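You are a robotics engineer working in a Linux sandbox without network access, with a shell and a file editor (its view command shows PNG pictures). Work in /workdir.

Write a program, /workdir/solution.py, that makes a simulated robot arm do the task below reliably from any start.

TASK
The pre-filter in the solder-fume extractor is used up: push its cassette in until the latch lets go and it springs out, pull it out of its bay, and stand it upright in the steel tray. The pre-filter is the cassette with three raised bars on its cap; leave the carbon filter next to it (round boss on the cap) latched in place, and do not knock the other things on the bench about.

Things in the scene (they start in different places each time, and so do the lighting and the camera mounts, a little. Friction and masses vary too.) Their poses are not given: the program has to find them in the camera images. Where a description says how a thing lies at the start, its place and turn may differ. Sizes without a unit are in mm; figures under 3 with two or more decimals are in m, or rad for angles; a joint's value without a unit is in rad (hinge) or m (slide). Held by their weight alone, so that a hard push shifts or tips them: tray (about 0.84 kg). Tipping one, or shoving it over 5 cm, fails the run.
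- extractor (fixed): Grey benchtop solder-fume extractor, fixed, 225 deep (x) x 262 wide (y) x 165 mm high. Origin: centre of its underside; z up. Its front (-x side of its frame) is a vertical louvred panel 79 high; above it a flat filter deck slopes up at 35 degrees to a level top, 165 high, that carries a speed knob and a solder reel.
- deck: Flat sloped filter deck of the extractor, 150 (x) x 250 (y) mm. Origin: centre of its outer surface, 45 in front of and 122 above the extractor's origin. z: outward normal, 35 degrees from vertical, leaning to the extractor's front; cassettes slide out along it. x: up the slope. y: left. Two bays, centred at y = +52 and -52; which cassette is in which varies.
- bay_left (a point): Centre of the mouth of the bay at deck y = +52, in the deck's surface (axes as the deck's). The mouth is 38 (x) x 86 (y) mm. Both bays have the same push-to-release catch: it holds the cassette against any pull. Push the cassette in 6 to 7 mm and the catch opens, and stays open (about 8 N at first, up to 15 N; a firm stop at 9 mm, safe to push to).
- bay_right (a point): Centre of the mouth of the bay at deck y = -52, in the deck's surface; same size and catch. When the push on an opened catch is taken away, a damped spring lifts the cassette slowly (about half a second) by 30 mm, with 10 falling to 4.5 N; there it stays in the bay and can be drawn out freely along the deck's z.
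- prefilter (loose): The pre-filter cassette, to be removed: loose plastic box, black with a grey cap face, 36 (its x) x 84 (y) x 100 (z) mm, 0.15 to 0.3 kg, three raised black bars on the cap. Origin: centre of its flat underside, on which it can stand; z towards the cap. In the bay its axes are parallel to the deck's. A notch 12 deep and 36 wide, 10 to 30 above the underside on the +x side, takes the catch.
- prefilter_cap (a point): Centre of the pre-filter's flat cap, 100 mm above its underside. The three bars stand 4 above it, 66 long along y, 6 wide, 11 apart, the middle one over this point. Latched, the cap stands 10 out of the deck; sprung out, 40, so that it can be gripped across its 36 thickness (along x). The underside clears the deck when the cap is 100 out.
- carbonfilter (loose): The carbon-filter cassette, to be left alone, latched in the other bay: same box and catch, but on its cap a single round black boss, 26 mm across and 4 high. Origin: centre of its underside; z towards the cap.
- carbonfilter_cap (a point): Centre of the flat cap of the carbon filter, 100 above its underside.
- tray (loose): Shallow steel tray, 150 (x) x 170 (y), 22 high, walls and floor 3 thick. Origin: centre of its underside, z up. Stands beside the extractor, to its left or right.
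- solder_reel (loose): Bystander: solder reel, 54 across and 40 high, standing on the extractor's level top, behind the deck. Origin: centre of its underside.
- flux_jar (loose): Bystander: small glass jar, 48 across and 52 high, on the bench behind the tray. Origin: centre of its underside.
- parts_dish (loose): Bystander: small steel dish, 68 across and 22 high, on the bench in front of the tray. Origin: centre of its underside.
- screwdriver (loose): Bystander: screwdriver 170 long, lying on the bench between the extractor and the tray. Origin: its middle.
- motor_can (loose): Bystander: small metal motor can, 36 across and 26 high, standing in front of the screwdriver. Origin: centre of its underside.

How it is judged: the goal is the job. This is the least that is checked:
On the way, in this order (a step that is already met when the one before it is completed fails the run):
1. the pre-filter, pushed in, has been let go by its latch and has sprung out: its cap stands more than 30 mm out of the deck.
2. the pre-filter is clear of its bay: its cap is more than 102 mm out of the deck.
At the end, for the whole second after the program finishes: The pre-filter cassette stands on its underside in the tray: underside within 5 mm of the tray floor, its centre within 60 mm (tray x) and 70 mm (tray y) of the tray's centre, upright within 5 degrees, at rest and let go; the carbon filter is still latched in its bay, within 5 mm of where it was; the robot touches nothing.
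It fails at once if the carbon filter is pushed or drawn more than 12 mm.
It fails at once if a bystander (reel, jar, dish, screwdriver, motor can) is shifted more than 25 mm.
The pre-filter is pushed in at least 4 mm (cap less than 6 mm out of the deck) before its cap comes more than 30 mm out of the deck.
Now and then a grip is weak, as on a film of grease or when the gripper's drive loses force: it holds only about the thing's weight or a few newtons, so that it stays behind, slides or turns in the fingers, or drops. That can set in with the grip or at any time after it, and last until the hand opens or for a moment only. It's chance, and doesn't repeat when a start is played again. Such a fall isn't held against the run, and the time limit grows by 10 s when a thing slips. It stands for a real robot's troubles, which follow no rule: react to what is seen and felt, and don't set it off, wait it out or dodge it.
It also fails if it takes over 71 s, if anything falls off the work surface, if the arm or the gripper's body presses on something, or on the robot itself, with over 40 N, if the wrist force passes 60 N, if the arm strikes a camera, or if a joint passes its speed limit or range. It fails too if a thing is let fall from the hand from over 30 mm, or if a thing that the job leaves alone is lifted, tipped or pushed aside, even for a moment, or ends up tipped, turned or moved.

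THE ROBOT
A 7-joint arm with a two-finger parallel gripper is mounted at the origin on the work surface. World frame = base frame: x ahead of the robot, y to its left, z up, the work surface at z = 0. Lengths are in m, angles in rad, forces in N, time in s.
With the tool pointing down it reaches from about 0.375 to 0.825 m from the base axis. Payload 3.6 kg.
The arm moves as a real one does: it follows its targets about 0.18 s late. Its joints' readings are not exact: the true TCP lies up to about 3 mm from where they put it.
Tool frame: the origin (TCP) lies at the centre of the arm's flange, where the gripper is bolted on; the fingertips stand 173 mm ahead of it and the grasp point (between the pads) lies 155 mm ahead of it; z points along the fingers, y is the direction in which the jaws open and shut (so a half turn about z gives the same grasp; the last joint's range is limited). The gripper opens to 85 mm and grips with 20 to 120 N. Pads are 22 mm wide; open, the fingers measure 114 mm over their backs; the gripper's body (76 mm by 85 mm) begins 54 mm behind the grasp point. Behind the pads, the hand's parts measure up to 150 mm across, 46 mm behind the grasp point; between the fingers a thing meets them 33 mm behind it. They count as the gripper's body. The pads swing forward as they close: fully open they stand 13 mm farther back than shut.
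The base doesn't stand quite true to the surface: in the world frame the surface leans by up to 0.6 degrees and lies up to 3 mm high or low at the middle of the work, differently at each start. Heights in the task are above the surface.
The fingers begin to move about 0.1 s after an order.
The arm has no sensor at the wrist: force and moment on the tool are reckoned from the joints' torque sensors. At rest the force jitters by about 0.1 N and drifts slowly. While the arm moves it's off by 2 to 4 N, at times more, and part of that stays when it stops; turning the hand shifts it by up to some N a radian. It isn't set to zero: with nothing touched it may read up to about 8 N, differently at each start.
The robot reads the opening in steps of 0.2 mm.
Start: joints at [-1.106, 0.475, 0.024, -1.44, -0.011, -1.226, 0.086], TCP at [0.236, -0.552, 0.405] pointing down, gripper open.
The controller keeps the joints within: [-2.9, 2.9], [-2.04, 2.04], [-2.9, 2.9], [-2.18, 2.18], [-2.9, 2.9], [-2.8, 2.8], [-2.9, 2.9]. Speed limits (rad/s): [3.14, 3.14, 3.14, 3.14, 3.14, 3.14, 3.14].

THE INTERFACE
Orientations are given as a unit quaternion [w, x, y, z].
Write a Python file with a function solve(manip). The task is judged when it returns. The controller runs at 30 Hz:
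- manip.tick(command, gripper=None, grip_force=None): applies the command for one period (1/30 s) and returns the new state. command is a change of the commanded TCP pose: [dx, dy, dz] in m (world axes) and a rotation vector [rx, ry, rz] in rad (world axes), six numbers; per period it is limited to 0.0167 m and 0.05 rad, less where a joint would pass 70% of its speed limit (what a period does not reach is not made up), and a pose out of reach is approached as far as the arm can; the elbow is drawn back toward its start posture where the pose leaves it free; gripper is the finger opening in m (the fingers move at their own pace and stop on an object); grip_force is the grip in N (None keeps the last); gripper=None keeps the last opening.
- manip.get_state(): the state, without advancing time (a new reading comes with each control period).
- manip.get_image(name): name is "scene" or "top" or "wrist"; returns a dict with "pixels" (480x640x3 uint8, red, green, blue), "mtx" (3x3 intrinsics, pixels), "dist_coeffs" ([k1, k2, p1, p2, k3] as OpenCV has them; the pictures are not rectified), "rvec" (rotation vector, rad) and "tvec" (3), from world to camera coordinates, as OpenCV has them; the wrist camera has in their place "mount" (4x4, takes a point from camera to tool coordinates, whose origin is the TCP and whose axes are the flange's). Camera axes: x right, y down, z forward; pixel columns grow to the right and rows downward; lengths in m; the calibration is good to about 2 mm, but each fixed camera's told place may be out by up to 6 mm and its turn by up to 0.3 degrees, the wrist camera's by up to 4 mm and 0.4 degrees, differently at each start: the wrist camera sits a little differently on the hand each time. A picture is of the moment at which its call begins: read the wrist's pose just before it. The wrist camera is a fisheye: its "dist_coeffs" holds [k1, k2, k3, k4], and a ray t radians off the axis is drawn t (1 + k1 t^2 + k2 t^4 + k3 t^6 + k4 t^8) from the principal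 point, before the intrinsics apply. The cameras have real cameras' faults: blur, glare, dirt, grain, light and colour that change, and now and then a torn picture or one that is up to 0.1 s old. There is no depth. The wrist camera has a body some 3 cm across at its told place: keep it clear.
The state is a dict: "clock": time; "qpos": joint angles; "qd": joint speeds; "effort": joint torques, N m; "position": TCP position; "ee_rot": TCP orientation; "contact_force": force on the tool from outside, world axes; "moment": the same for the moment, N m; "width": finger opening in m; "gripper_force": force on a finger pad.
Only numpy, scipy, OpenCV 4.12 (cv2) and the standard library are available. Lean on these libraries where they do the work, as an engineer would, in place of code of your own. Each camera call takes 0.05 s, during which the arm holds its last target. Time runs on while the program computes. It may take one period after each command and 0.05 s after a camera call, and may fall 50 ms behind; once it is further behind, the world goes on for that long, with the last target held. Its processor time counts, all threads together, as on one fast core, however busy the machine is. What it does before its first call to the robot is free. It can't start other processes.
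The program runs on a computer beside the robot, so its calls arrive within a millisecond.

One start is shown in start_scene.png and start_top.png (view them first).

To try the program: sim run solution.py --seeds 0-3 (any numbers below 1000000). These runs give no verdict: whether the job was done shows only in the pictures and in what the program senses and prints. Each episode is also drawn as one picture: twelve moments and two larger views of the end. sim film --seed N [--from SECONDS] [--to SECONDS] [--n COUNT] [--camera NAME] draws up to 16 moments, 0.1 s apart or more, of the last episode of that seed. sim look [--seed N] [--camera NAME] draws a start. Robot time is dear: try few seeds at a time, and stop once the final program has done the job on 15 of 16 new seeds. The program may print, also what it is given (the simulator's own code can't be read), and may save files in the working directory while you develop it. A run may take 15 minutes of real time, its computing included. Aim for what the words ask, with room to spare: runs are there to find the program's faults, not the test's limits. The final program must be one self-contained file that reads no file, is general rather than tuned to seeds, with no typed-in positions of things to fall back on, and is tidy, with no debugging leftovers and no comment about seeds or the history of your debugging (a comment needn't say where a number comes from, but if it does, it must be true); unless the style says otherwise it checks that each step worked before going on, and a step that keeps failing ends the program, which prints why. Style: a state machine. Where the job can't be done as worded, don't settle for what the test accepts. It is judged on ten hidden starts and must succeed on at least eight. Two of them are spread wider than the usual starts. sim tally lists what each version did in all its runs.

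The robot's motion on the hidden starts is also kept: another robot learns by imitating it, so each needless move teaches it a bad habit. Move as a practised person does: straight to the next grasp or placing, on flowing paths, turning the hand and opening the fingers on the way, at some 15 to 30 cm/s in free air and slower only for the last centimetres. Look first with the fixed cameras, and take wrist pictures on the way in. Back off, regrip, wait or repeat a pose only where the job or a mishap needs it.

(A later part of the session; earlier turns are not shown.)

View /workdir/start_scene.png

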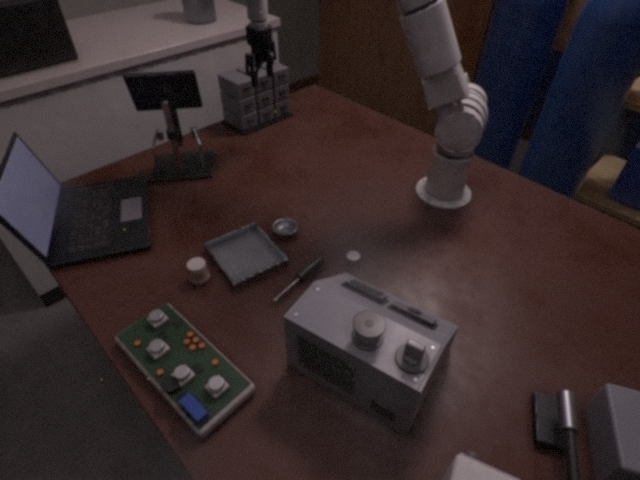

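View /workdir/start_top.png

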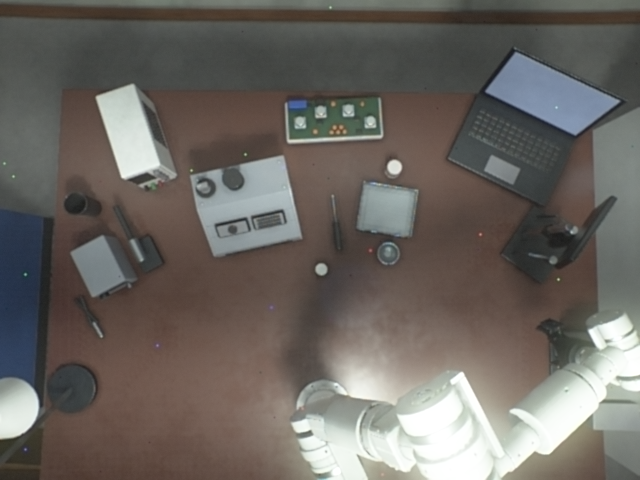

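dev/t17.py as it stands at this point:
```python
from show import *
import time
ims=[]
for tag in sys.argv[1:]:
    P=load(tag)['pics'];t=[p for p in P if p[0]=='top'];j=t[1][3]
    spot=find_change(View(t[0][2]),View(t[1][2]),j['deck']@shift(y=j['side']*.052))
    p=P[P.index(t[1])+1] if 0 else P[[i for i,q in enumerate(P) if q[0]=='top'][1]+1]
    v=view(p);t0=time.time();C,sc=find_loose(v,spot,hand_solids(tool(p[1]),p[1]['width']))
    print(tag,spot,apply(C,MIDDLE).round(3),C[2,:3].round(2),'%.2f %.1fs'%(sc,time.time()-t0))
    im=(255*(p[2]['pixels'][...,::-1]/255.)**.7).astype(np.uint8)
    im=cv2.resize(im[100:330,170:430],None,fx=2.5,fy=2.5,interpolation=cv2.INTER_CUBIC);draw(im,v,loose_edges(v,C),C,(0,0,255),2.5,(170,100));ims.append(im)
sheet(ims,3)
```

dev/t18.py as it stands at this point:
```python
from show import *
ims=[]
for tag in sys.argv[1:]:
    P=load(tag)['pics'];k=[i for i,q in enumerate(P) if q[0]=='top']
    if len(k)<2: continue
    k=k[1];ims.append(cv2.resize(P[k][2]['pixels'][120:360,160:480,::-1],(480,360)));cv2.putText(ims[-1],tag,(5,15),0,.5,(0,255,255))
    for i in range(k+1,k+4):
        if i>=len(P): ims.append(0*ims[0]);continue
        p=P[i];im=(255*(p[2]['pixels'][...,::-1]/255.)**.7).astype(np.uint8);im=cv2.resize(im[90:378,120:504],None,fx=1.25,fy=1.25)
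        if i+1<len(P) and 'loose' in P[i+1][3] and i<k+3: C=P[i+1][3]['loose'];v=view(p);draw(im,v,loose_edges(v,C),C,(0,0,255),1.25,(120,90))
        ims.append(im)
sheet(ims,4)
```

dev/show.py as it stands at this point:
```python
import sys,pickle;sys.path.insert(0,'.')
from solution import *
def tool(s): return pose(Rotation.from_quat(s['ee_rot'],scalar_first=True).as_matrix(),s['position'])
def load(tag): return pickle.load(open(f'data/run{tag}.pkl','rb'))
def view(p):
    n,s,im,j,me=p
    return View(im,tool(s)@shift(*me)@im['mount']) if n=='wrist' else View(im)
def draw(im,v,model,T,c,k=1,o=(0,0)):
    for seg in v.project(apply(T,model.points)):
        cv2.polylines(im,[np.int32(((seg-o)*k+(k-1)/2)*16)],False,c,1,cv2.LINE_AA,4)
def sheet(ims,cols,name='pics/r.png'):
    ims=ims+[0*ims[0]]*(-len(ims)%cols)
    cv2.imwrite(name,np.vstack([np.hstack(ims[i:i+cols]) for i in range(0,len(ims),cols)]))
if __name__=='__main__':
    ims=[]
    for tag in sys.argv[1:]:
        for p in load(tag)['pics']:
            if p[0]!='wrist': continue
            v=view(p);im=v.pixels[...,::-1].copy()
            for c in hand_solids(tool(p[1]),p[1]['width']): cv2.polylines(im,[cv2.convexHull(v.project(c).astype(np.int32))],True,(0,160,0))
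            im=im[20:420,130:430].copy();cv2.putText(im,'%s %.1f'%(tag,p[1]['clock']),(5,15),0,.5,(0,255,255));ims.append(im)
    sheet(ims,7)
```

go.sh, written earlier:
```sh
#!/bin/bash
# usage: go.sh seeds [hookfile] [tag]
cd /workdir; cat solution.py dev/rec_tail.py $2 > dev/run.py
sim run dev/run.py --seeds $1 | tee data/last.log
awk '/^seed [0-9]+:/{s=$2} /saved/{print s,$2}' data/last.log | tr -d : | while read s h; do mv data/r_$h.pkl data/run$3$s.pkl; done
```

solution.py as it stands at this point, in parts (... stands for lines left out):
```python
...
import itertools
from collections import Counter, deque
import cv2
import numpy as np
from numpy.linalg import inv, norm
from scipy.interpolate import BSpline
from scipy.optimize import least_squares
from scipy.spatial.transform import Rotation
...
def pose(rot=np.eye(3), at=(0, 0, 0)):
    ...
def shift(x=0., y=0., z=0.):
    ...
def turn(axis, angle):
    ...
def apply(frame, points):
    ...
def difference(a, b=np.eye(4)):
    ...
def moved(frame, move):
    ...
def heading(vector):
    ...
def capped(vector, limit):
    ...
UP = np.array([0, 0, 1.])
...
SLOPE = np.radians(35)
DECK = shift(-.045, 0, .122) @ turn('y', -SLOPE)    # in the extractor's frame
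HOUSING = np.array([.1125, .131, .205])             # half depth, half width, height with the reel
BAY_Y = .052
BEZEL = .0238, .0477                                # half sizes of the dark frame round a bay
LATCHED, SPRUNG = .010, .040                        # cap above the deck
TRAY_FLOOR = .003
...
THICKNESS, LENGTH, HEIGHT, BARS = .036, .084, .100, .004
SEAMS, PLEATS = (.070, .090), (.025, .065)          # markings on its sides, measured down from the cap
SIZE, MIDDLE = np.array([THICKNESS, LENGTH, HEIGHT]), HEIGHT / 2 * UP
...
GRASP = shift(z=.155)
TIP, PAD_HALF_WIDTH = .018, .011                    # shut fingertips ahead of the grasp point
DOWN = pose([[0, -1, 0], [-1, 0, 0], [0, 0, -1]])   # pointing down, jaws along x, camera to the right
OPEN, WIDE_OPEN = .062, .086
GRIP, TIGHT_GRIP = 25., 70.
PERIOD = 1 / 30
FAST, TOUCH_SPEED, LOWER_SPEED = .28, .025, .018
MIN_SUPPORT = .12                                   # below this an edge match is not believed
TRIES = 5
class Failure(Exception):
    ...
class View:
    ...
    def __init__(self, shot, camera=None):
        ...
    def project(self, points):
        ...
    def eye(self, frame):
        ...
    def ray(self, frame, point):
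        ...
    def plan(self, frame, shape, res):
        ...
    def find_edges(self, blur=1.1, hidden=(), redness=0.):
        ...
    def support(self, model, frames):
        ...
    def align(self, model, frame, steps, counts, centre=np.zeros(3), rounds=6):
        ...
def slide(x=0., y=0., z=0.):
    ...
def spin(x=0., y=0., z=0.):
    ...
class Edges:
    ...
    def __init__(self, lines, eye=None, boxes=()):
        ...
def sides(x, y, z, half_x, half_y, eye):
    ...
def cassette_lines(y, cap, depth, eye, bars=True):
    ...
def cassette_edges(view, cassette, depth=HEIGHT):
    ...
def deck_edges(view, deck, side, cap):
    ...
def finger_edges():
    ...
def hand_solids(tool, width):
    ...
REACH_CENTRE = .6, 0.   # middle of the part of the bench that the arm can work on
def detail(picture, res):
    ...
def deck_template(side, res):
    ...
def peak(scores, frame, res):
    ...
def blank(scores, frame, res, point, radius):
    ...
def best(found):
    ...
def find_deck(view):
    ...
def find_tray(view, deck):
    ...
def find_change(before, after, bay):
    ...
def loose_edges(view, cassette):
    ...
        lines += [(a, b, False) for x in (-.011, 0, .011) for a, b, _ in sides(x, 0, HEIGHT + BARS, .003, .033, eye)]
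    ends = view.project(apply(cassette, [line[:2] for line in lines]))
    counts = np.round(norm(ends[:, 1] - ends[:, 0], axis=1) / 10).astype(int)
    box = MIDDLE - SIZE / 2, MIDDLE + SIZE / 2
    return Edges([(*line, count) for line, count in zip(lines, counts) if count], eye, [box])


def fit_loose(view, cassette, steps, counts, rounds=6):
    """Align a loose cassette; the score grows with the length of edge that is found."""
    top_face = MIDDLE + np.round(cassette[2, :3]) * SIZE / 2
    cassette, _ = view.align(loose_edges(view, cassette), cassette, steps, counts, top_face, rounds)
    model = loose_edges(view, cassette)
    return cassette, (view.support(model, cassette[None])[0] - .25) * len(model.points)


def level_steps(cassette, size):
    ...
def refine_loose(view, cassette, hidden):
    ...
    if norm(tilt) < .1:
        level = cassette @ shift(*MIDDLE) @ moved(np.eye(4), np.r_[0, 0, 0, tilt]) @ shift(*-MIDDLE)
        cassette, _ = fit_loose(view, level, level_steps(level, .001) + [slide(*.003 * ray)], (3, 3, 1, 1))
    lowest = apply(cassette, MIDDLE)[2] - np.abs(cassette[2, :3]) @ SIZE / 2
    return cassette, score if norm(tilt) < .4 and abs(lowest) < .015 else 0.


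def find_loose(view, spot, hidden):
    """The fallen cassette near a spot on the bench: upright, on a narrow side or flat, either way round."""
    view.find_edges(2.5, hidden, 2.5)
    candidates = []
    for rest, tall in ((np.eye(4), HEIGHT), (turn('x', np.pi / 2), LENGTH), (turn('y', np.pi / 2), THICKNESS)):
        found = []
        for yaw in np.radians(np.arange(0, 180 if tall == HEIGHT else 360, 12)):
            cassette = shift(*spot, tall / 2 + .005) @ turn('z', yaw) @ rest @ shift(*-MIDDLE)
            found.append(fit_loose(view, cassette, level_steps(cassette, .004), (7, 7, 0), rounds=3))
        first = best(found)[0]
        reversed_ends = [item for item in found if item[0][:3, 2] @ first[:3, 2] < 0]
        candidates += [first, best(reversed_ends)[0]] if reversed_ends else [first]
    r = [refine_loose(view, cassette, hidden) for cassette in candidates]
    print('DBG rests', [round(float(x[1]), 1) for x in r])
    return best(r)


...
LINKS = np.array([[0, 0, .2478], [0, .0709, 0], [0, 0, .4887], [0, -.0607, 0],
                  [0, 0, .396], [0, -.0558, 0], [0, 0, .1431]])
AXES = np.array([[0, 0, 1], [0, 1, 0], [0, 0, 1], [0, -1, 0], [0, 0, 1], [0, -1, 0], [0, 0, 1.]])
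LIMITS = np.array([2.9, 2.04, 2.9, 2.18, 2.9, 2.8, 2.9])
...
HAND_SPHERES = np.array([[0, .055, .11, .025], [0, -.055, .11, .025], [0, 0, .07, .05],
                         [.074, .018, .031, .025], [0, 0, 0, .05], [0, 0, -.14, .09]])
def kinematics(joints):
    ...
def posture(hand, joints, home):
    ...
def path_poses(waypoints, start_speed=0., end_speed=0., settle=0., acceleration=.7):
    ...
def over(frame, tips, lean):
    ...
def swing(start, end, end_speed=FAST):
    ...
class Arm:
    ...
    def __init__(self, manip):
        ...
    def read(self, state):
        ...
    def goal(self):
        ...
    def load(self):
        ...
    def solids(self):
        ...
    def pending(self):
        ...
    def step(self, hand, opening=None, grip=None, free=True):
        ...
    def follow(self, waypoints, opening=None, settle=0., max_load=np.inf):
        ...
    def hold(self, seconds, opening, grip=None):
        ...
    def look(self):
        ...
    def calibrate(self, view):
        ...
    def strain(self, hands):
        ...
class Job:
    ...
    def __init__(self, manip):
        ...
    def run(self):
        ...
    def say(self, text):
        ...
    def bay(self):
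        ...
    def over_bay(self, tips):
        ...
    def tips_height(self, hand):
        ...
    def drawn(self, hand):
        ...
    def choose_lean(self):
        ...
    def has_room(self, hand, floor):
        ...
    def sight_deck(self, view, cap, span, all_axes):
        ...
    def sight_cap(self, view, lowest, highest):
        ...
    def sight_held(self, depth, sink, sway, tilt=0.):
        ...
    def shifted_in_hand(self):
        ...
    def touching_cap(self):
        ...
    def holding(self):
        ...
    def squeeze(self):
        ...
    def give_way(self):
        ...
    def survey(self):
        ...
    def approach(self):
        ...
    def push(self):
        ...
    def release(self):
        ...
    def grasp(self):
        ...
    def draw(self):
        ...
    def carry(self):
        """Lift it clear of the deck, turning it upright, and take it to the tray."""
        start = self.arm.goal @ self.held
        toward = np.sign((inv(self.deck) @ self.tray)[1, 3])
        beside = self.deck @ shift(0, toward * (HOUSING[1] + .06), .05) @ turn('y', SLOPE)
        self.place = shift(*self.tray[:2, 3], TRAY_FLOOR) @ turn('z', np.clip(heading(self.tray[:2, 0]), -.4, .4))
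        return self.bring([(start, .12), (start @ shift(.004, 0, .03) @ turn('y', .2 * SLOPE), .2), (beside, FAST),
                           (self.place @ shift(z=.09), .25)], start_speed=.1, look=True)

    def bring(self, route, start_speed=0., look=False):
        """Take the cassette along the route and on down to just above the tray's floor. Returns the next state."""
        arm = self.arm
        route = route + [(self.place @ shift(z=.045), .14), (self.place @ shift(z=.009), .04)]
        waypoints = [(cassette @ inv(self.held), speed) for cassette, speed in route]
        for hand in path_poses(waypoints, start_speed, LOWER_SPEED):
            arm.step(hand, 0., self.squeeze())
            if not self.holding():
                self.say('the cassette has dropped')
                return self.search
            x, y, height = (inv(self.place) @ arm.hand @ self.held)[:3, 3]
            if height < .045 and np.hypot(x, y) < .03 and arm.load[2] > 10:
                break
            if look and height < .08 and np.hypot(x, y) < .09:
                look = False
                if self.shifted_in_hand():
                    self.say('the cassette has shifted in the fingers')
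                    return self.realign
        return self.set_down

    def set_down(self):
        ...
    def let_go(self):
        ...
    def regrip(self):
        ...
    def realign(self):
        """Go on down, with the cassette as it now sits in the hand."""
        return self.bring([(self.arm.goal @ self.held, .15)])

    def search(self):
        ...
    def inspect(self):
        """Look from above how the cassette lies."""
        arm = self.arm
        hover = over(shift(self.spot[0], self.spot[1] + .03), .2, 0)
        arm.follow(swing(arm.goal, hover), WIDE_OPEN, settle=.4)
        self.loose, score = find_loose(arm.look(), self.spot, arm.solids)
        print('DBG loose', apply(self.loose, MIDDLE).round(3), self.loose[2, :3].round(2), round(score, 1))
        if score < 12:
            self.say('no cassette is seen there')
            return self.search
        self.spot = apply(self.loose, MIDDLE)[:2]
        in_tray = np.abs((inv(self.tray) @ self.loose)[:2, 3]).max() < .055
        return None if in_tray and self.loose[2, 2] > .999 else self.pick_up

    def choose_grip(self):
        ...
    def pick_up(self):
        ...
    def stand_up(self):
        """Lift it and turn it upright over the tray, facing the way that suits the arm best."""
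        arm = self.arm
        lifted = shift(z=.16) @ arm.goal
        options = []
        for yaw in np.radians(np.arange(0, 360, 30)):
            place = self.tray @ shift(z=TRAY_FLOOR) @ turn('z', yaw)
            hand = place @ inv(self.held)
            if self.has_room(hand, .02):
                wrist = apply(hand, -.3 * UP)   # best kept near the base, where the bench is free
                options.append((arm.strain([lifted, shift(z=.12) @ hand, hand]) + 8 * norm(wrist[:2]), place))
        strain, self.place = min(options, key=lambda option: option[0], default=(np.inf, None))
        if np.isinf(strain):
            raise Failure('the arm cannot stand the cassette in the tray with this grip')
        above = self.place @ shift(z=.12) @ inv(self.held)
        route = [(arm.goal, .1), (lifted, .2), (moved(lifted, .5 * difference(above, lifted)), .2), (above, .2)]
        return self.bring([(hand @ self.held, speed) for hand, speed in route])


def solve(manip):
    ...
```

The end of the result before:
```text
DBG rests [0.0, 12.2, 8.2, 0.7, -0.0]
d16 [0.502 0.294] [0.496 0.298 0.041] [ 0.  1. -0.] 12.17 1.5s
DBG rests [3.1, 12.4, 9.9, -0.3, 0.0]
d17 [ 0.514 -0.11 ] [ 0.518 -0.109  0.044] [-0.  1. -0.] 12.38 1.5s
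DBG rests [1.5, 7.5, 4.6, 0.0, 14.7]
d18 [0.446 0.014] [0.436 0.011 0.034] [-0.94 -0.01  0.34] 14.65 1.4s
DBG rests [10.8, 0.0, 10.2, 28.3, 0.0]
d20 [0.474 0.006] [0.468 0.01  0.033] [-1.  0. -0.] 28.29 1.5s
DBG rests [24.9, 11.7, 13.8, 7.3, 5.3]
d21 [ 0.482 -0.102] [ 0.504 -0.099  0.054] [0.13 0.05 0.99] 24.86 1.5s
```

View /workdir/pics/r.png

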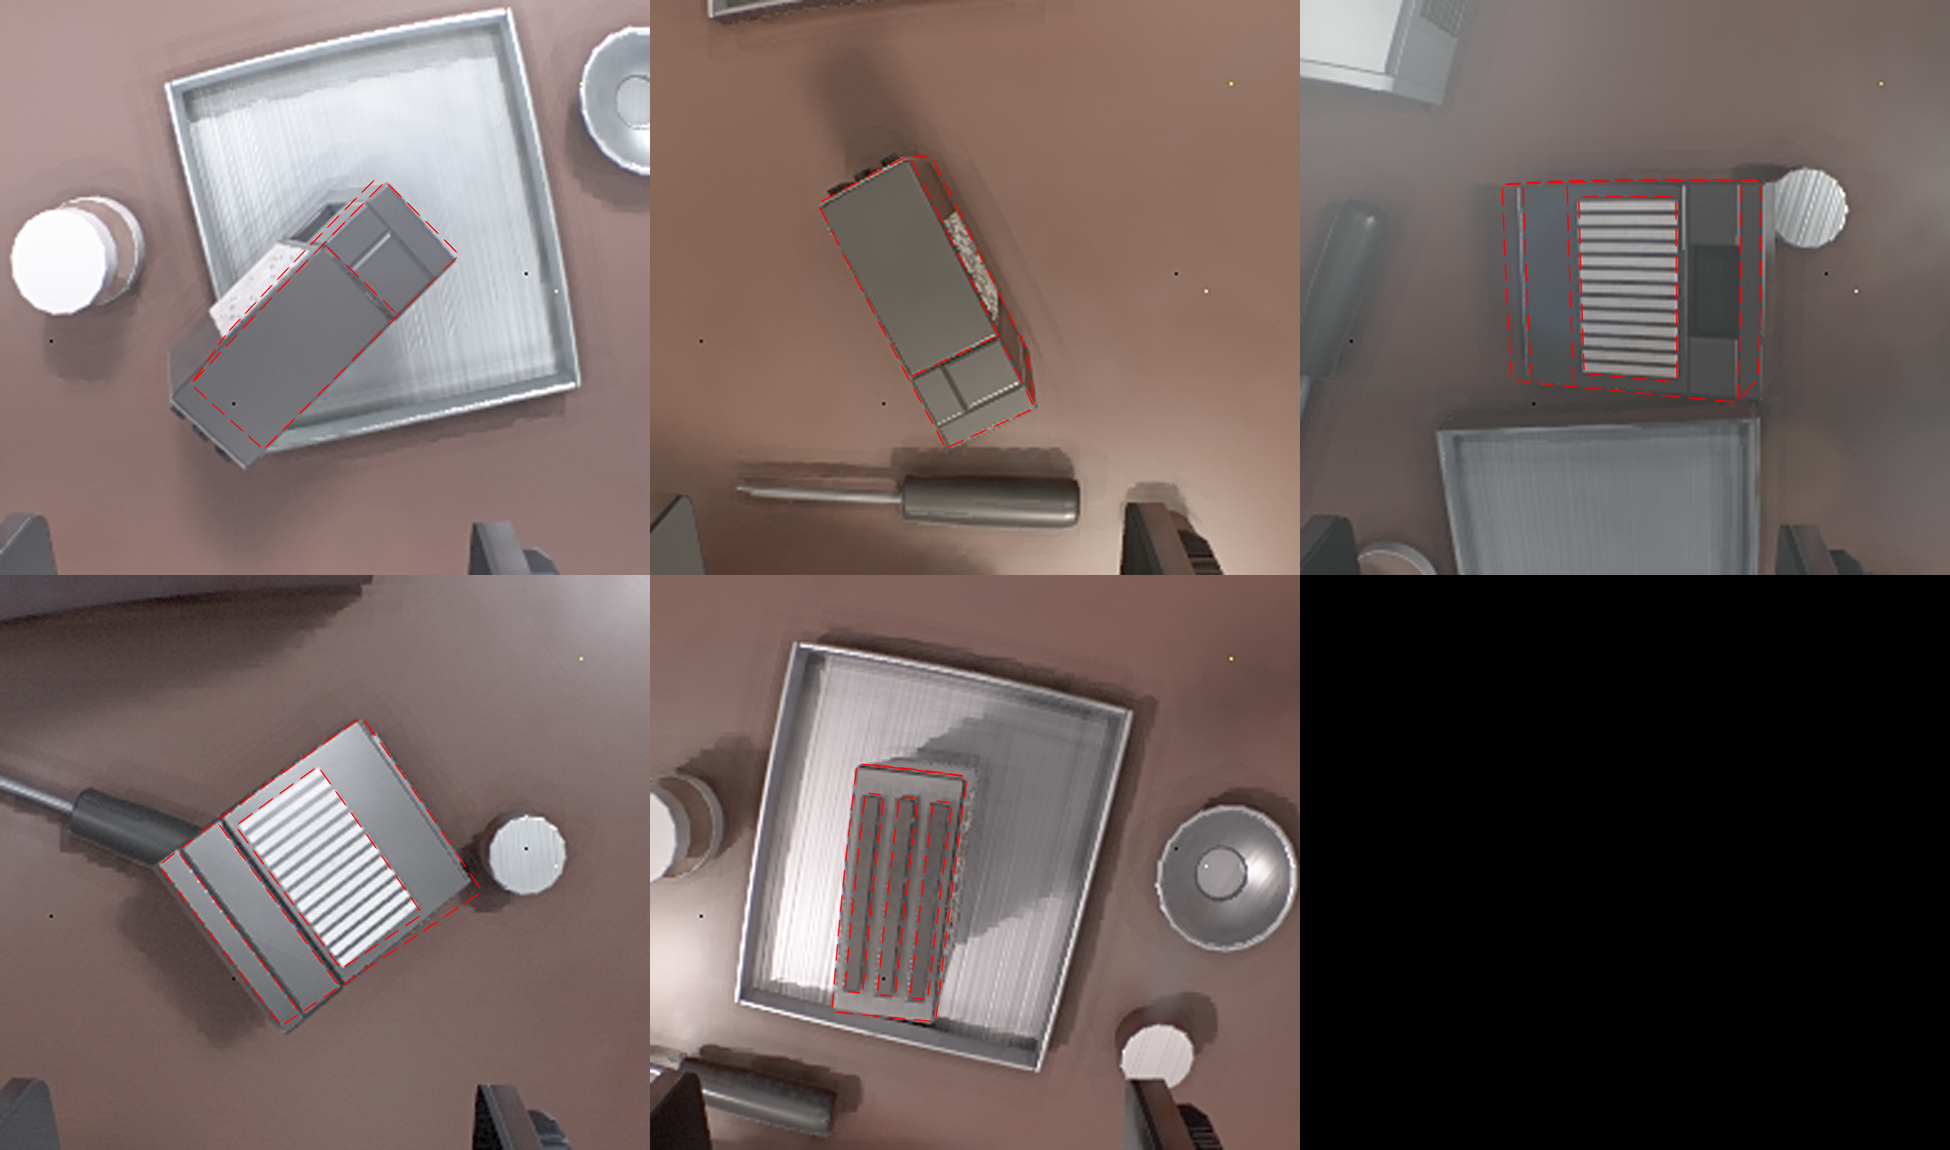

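```bash
cd /workdir; python3 - <<'E'
s=open('solution.py').read()
a=s.index("def fit_loose(");b=s.index("def find_loose(")
s=s[:a]+'''def fit_loose(view, cassette, size, counts, rounds=6):
    """Align a cassette that lies level: along the bench, about the vertical and toward the camera.

    The score grows with the length of edge that is found.
    """
    world_x, world_y, world_z = cassette[:3, :3]
    steps = [slide(*size * world_x), slide(*size * world_y), spin(*30 * size * world_z),
             slide(*.003 * view.ray(cassette, MIDDLE))]
    cassette, _ = view.align(loose_edges(view, cassette), cassette, steps[:len(counts)], counts, MIDDLE, rounds)
    model = loose_edges(view, cassette)
    return cassette, (view.support(model, cassette[None])[0] - .25) * len(model.points)


def refine_loose(view, cassette, hidden):
    return fit_loose(view.find_edges(1.1, hidden, 1.), cassette, .0015, (4, 4, 1, 2))


'''+s[b:]
s=s.replace("fit_loose(view, cassette, level_steps(cassette, .004), (7, 7, 0), rounds=3)","fit_loose(view, cassette, .004, (7, 7, 0), rounds=3)")
s=s.replace("if score < 12:","if score < 7:").replace("in_tray and self.loose[2, 2] > .999","in_tray and self.loose[2, 2] > .5")
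open('solution.py','w').write(s)
E
python3 dev/t17.py d16 d17 d18 d20 d21;  dev/go.sh 17-18 dev/hook2.py d| grep -v -E "saved|printed|DBG (deck|touch|grasp|held)|s  (survey|approach|push|release|grasp|draw|carry|deck)"; python3 dev/t18.py d17 d18
```

View /workdir/pics/r.png

```text
DBG rests [0.6, 10.3, 8.5, 0.6, -0.9]
d16 [0.502 0.294] [0.498 0.298 0.053] [-0.  1.  0.] 10.34 0.7s
DBG rests [2.0, 11.8, 9.3, -1.4, -5.4]
d17 [ 0.514 -0.11 ] [ 0.519 -0.109  0.044] [0. 1. 0.] 11.84 0.7s
DBG rests [2.6, 7.6, 6.3, 16.0, 10.6]
d18 [0.446 0.014] [0.432 0.012 0.025] [-1. -0.  0.] 15.96 0.7s
DBG rests [8.2, 6.4, 7.1, 27.5, 18.5]
d20 [0.474 0.006] [0.468 0.009 0.032] [-1.  0.  0.] 27.51 0.7s
DBG rests [26.6, 12.2, 12.4, 6.6, 5.0]
d21 [ 0.482 -0.102] [ 0.497 -0.1    0.055] [0. 0. 1.] 26.61 0.7s
seed 17: ran (33.45 s, 1.43 s of it while the program computed)
  peaks (forces smoothed over 0.04 s; joint_speed as a share of its limit): {'wrist_N': 20.25, 'joint_speed': 0.48}
    HOOK frac 0.46399999999999997
    HOOK drop at [0.518 0.045 0.161]
     10.9 s  the grip sags: squeezing harder
     11.2 s  the cassette has dropped
     11.2 s  search
     14.0 s  inspect
    DBG rests [0.7, 6.7, 9.5, 22.2, 17.4]
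    DBG loose [ 0.55  -0.113  0.02 ] [-1.  0.  0.] 22.2
     16.9 s  pick_up
    DBG refined [ 0.552 -0.117  0.024] [-1.  0.  0.]
    DBG enter 0 False [  0.4  -0.1 -20.4]
    DBG enter 0.0009 False [  0.   -0.1 -20.5]
    DBG enter -0.0009 True [-0.   0.  -0.7]
     26.2 s  stand_up
     30.6 s  set_down
    DBG down [ 0.5499 -0.3181  0.0098]
     31.0 s  let_go
    DBG final [ 2.7 -0.7 -5.   0.   0.  35.1] 0.49
     32.1 s  the pre-filter stands in the tray
seed 18: ran (30.8 s, 1.38 s of it while the program computed)
  peaks (forces smoothed over 0.04 s; joint_speed as a share of its limit): {'wrist_N': 18.17, 'joint_speed': 0.44}
    HOOK frac 0.44599999999999995
    HOOK drop at [ 0.553 -0.102  0.16 ]
      8.3 s  the grip sags: squeezing harder
      8.7 s  the cassette has dropped
      8.7 s  search
     12.1 s  inspect
    DBG rests [-0.1, 7.5, 9.6, 15.2, 11.0]
    DBG loose [0.434 0.024 0.016] [-1.  0.  0.] 15.2
     15.5 s  pick_up
    DBG refined [0.437 0.026 0.02 ] [-1.  0.  0.]
    DBG enter 0 False [  0.3   2.5 -25.3]
    DBG enter 0.0009 True [ 0.1  1.2 -1. ]
     23.5 s  stand_up
     28.0 s  set_down
    DBG down [0.4575 0.1627 0.0089]
     28.4 s  let_go
    DBG final [ 0.  -2.5 -4.   0.   0.   1.2] 0.47
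     29.4 s  the pre-filter stands in the tray
seed 17 drawn, picture: /workdir/pics/film_67_17.png
seed 18 drawn, picture: /workdir/pics/film_67_18.png
2 run
```

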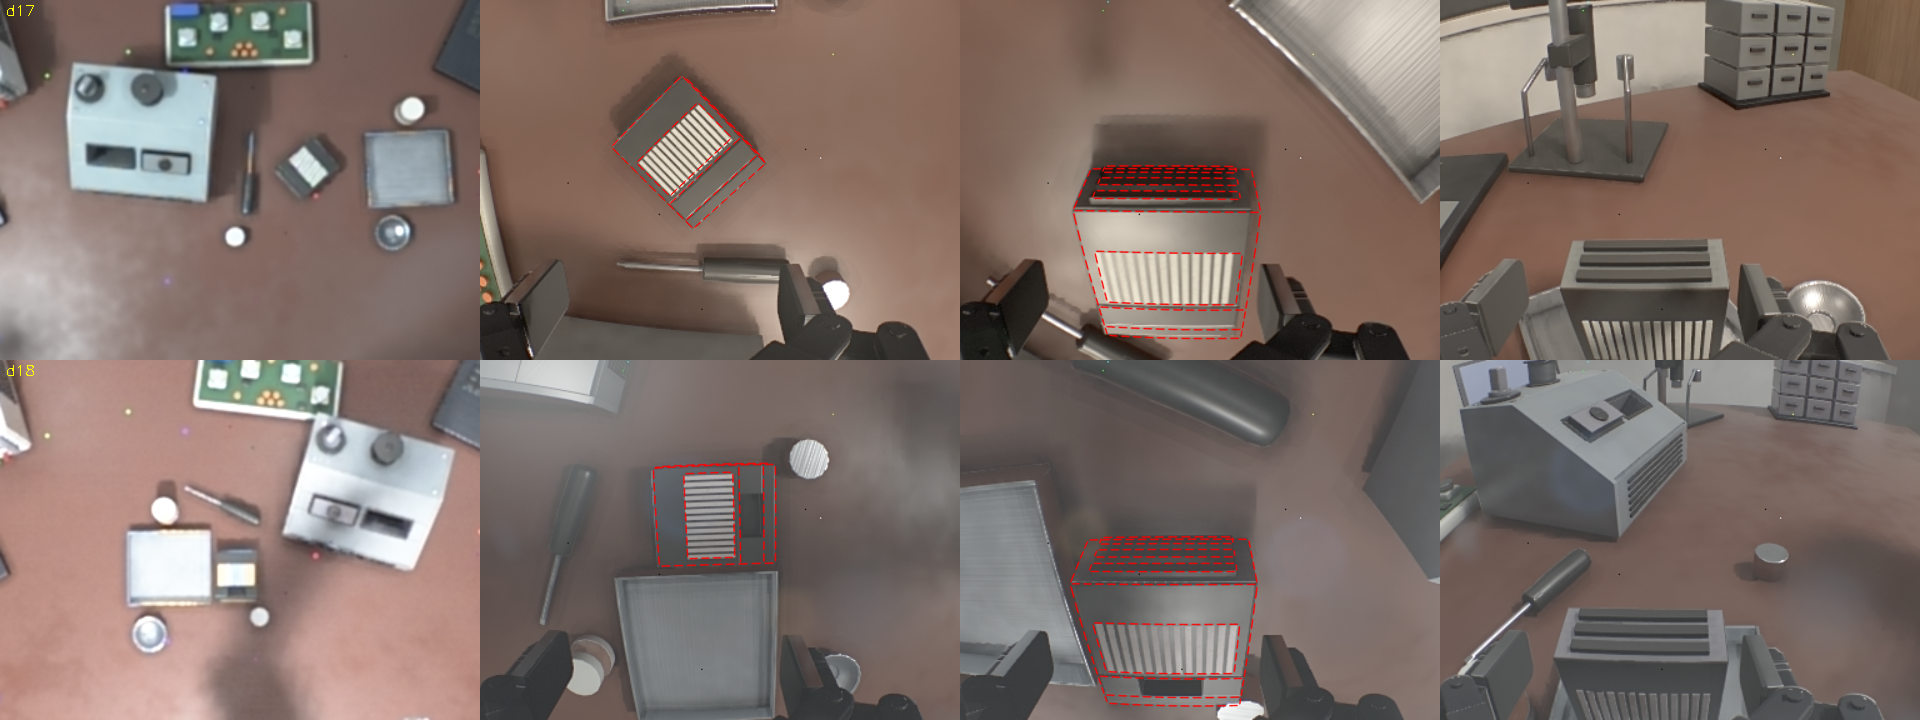

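View /workdir/pics/film_67_17.png

```bash
cd /workdir; python3 - <<'E'
s=open('solution.py').read()
s=s.replace('''    def bring(self, route, start_speed=0., look=False):
        """Take the cassette along the route and on down to just above the tray's floor. Returns the next state."""''','''    def bring(self, route, gap, start_speed=0., look=False):
        """Take the cassette along the route and on down to `gap` above the tray's floor. Returns the next state."""''')
s=s.replace("(self.place @ shift(z=.009), .04)]","(self.place @ shift(z=gap), .04)]")
s=s.replace("(self.place @ shift(z=.09), .25)], start_speed=.1, look=True)","(self.place @ shift(z=.09), .25)], gap=.010, start_speed=.1, look=True)")
s=s.replace("self.bring([(self.arm.goal @ self.held, .15)])","self.bring([(self.arm.goal @ self.held, .15)], gap=.02)")
s=s.replace("for hand, speed in route])","for hand, speed in route], gap=.02)")
open('solution.py','w').write(s)
E
F='saved|printed|DBG (deck|touch|grasp|held)|s  (survey|approach|push|release|grasp|draw|carry|deck)|frac'
dev/go.sh 20-23 dev/hook2.py d| grep -v -E "$F"; python3 dev/t18.py d20 d21 d22 d23
```

View /workdir/pics/r.png

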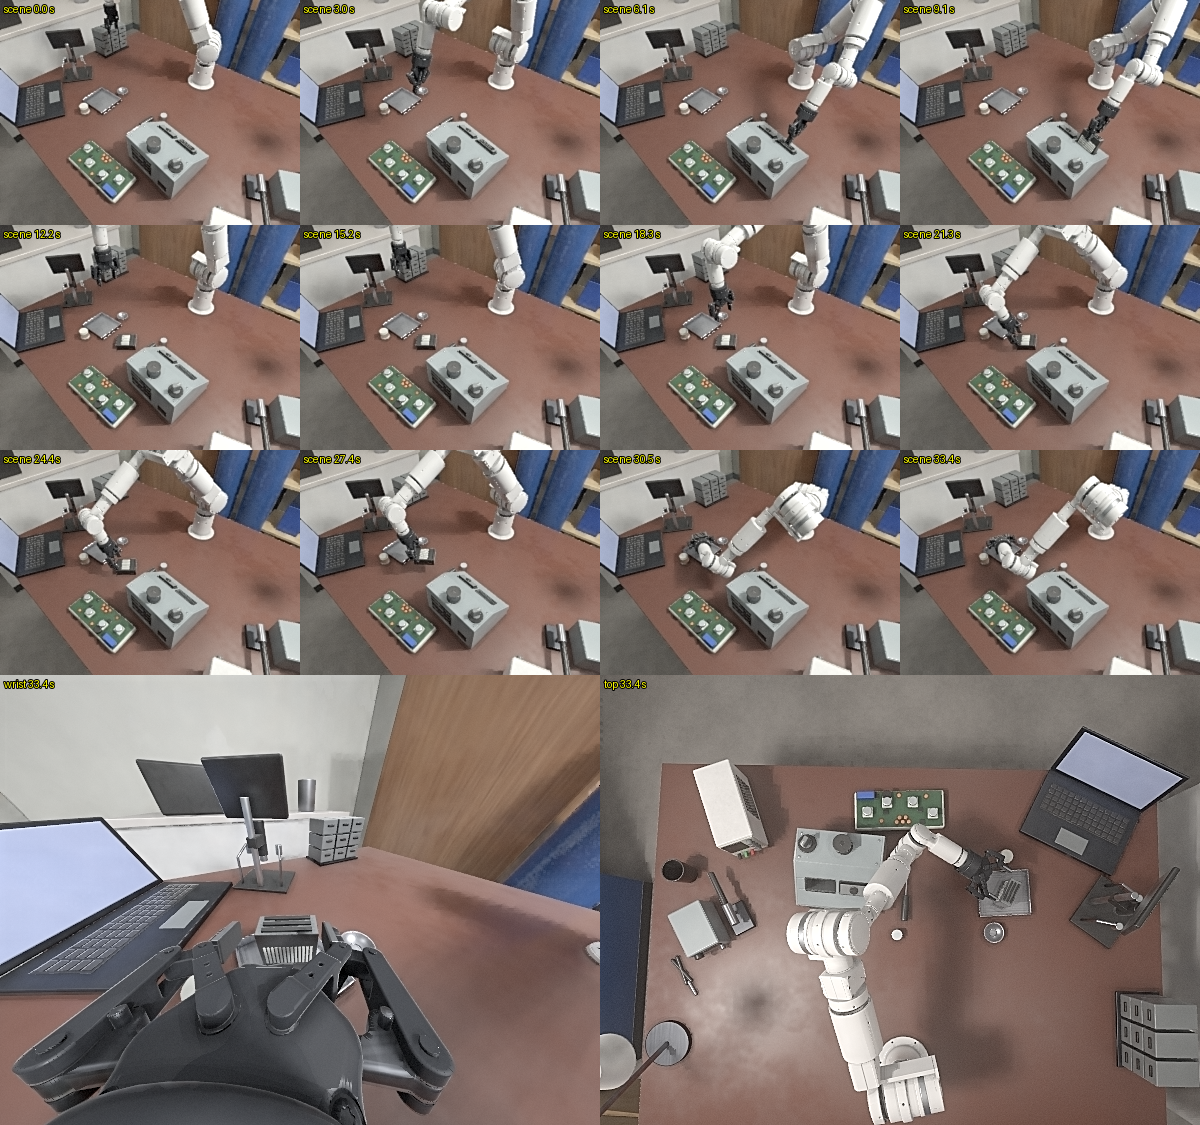

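```text
seed 20: ran (31.57 s, 1.28 s of it while the program computed)
  peaks (forces smoothed over 0.04 s; joint_speed as a share of its limit): {'wrist_N': 26.09, 'joint_speed': 0.58}
    HOOK drop at [0.486 0.069 0.138]
      9.0 s  the grip sags: squeezing harder
      9.3 s  the cassette has dropped
      9.3 s  search
     13.5 s  inspect
    DBG rests [6.2, 12.1, 12.4, 24.2, 17.6]
    DBG loose [ 0.454 -0.007  0.033] [-1. -0.  0.] 24.2
     16.7 s  pick_up
    DBG refined [ 0.455 -0.007  0.033] [-1. -0.  0.]
    DBG enter 0 True [ 0.  -0.  -0.8]
     23.0 s  stand_up
     28.3 s  set_down
    DBG down [0.491  0.2902 0.0126]
     29.1 s  let_go
    DBG final [-1.5  1.6 -3.5  0.   0.  14.9] 0.29
     30.2 s  the pre-filter stands in the tray
seed 21: ran (20.03 s, 1.45 s of it while the program computed)
  peaks (forces smoothed over 0.04 s; joint_speed as a share of its limit): {'wrist_N': 13.45, 'joint_speed': 0.34}
    HOOK drop at [0.488 0.003 0.136]
     11.3 s  the grip sags: squeezing harder
     11.7 s  the cassette has shifted in the fingers
     11.7 s  realign
     12.3 s  the cassette has dropped
     12.3 s  search
     15.2 s  inspect
    DBG rests [25.6, 11.8, 12.5, 3.9, 2.9]
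    DBG loose [ 0.48  -0.111  0.054] [0. 0. 1.] 25.6
     18.0 s  the pre-filter stands in the tray
seed 22: ran (33.15 s, 1.82 s of it while the program computed)
  peaks (forces smoothed over 0.04 s; joint_speed as a share of its limit): {'wrist_N': 24.99, 'joint_speed': 0.68}
      6.2 s  the cassette slips in the fingers
      6.2 s  regrip
    HOOK drop at [0.464 0.043 0.146]
      9.7 s  the grip sags: squeezing harder
     10.0 s  the cassette has dropped
     10.0 s  search
     14.1 s  inspect
    DBG rests [4.6, 8.8, 7.5, 23.8, 19.3]
    DBG loose [0.416 0.105 0.012] [-1.  0.  0.] 23.8
     17.8 s  pick_up
    DBG refined [0.42  0.106 0.016] [-1.  0.  0.]
    DBG enter 0 False [ -2.    0.3 -27.4]
    DBG enter 0.0009 False [ -2.   -1.3 -27.8]
    DBG enter -0.0009 False [ -2.4  -0.1 -27.9]
    DBG enter 0.0018 False [ -2.   -2.1 -27.7]
    DBG enter -0.0018 False [ -2.8   0.  -27.8]
     27.6 s  the fingers did not get round the cassette
     28.8 s  inspect
    DBG rests [6.5, 8.8, 7.6, 20.9, 15.8]
    DBG loose [0.41  0.096 0.013] [-1.  0.  0.] 20.9
     31.0 s  pick_up
    stopped: the fallen cassette lies where the hand cannot take it
seed 23: ran (30.9 s, 1.33 s of it while the program computed)
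  peaks (forces smoothed over 0.04 s; joint_speed as a share of its limit): {'wrist_N': 19.71, 'joint_speed': 0.61}
      8.4 s  the cassette slips in the fingers
      8.4 s  regrip
    HOOK drop at [ 0.569 -0.171  0.116]
     12.3 s  the grip sags: squeezing harder
     12.7 s  the cassette has dropped
     12.7 s  search
     15.3 s  inspect
    DBG rests [3.7, 3.4, 2.9, 14.9, 20.1]
    DBG loose [ 0.631 -0.304  0.027] [-1.  0.  0.] 20.1
     17.9 s  pick_up
    DBG refined [ 0.631 -0.306  0.026] [-1.  0.  0.]
    DBG enter 0 True [ 1.   0.2 -1. ]
     23.6 s  stand_up
     27.6 s  set_down
    DBG down [ 0.6186 -0.2888  0.0127]
     28.5 s  let_go
    DBG final [ -2.6  -3.6   2.    0.    0.  -51.5] 0.47
     29.6 s  the pre-filter stands in the tray
seed 20 drawn, picture: /workdir/pics/film_71_20.png
seed 21 drawn, picture: /workdir/pics/film_71_21.png
seed 22 drawn, picture: /workdir/pics/film_71_22.png
seed 23 drawn, picture: /workdir/pics/film_71_23.png
4 run
```

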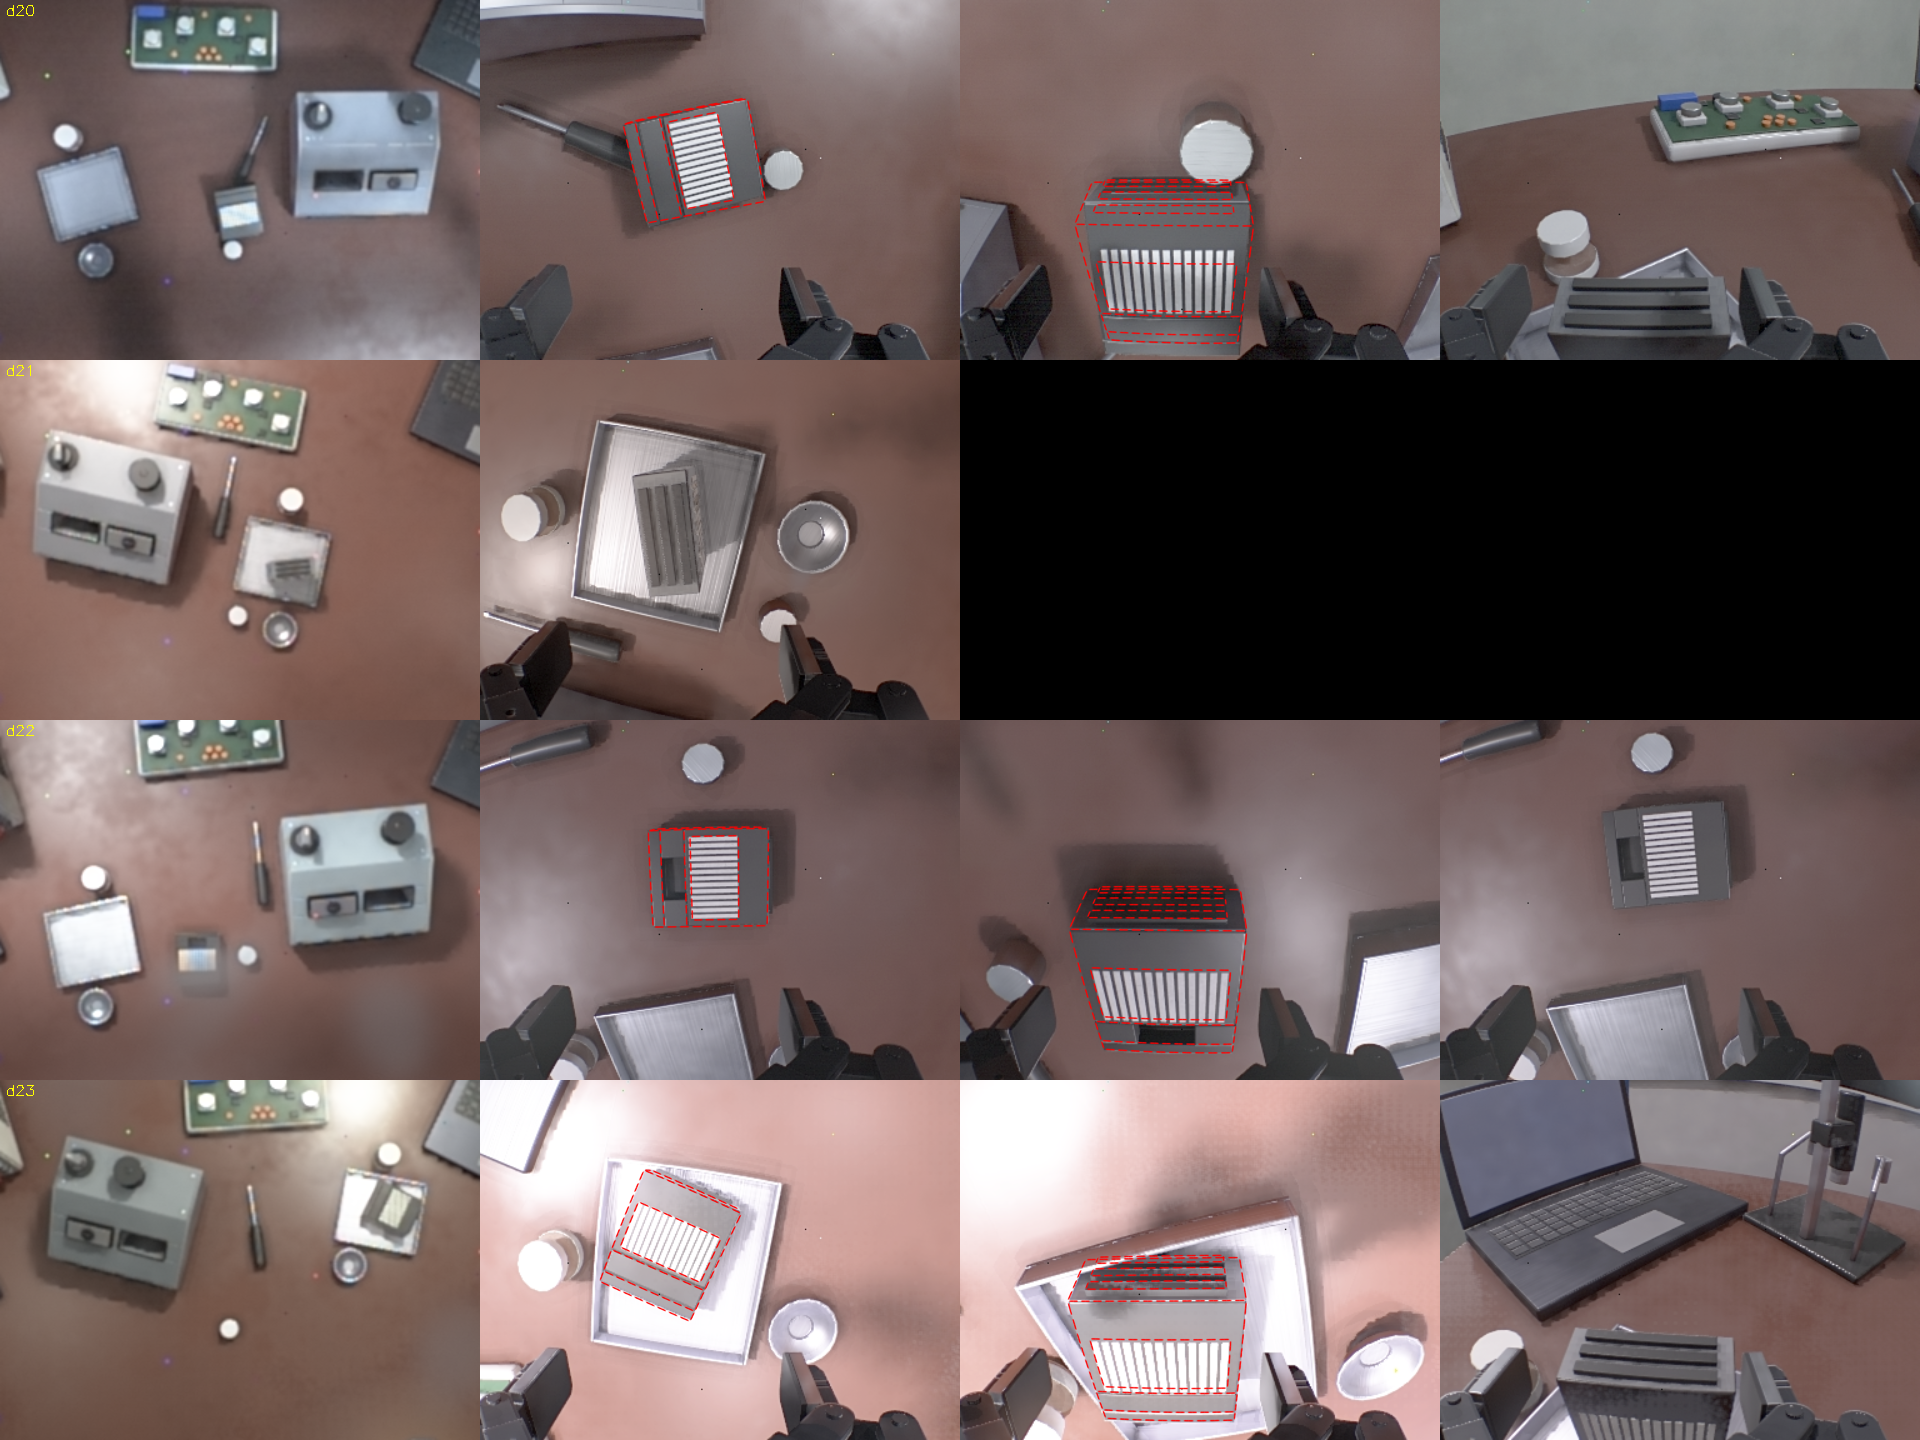

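```bash
cd /workdir; awk '/^seed 22:/,/HOOK drop/' data/last.log | tail -16;awk '/^seed 23:/,/HOOK drop/' data/last.log | tail -16; python3 - <<'E'
import sys,glob;sys.path.insert(0,'dev')
from show import *
for t,a,b in (('d22',5.6,6.4),('d23',7.6,8.6)):
    d=load(t);print(t,' '.join('%.2f:%.1f/%.1f'%(s['clock'],s['gripper_force'],s['width']*1e3) for s,*_ in d['log'] if a<s['clock']<b))
E
```

```text
    DBG touch 0.0176 0.0085 13.0
      4.0 s  release
      5.0 s  grasp
    DBG grasp 0.0356 32.5 [ 0.  0. 24.] [-2.9  2.3  2. ]
    DBG held [ 0.4  1.6 -5.6 -0. ] 0.27 0.19 32.5
      5.9 s  draw
    HOOK frac 0.614
      6.2 s  the cassette slips in the fingers
      6.2 s  regrip
      6.6 s  grasp
    DBG grasp 0.0356 32.6 [ 0.  0. 24.] [-2.5  0.6  2.6]
    DBG held [ 0.5  2.1 -5.6 -0. ] 0.25 0.19 32.6
      7.0 s  draw
    DBG held [ 0.4  0.8 -2.3 -0. ] 0.27 0.25 31.8
      7.9 s  carry
    HOOK drop at [0.464 0.043 0.146]
    DBG touch 0.0132 0.0088 14.3
      6.3 s  release
      7.2 s  grasp
    DBG grasp 0.0356 32.5 [ 0.  0. 24.] [ 1.1 -4.6  5.7]
    DBG held [ 0.2  1.5 -1.6  0. ] 0.28 0.13 32.5
      8.2 s  draw
    HOOK frac 0.83
      8.4 s  the cassette slips in the fingers
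      8.4 s  regrip
      8.8 s  grasp
    DBG grasp 0.0356 32.5 [ 0.  0. 24.] [-0.8  0.2  2.7]
    DBG held [ 0.4  1.7 -3.5  0. ] 0.31 0.21 32.5
      9.3 s  draw
    DBG held [ 0.3  0.9 -1.9 -0. ] 0.31 0.29 31.9
     10.2 s  carry
    HOOK drop at [ 0.569 -0.171  0.116]
d22 5.61:0.0/61.9 5.64:0.0/61.9 5.67:0.0/61.9 5.71:0.0/58.6 5.74:0.0/53.8 5.78:0.0/48.8 5.81:0.0/43.8 5.84:0.4/38.8 5.88:32.5/35.6 5.91:32.5/35.6 5.94:32.5/35.6 6.03:32.5/35.6 6.06:32.5/35.6 6.09:32.6/35.6 6.12:28.1/35.6 6.16:17.3/35.8 6.19:15.5/35.8 6.22:14.9/35.8 6.26:14.7/35.8 6.29:0.0/39.3 6.33:0.0/44.1 6.36:0.0/49.0 6.39:0.0/53.9
d23 7.63:0.0/61.9 7.67:0.0/61.9 7.70:0.0/61.9 7.73:0.0/61.9 7.77:0.0/61.9 7.80:0.0/61.9 7.83:0.0/61.9 7.87:0.0/61.9 7.90:0.0/61.9 7.93:0.0/61.9 7.97:0.0/61.9 8.00:0.0/58.6 8.03:0.0/53.8 8.07:0.0/48.8 8.10:0.0/43.8 8.13:0.0/38.8 8.17:32.2/35.6 8.20:32.3/35.6 8.23:32.5/35.6 8.32:32.3/35.6 8.35:32.2/35.6 8.38:32.0/35.6 8.42:31.6/35.6 8.45:20.9/35.8 8.48:16.8/35.8 8.52:15.9/35.8 8.55:15.6/35.8 8.58:0.0/39.3
```

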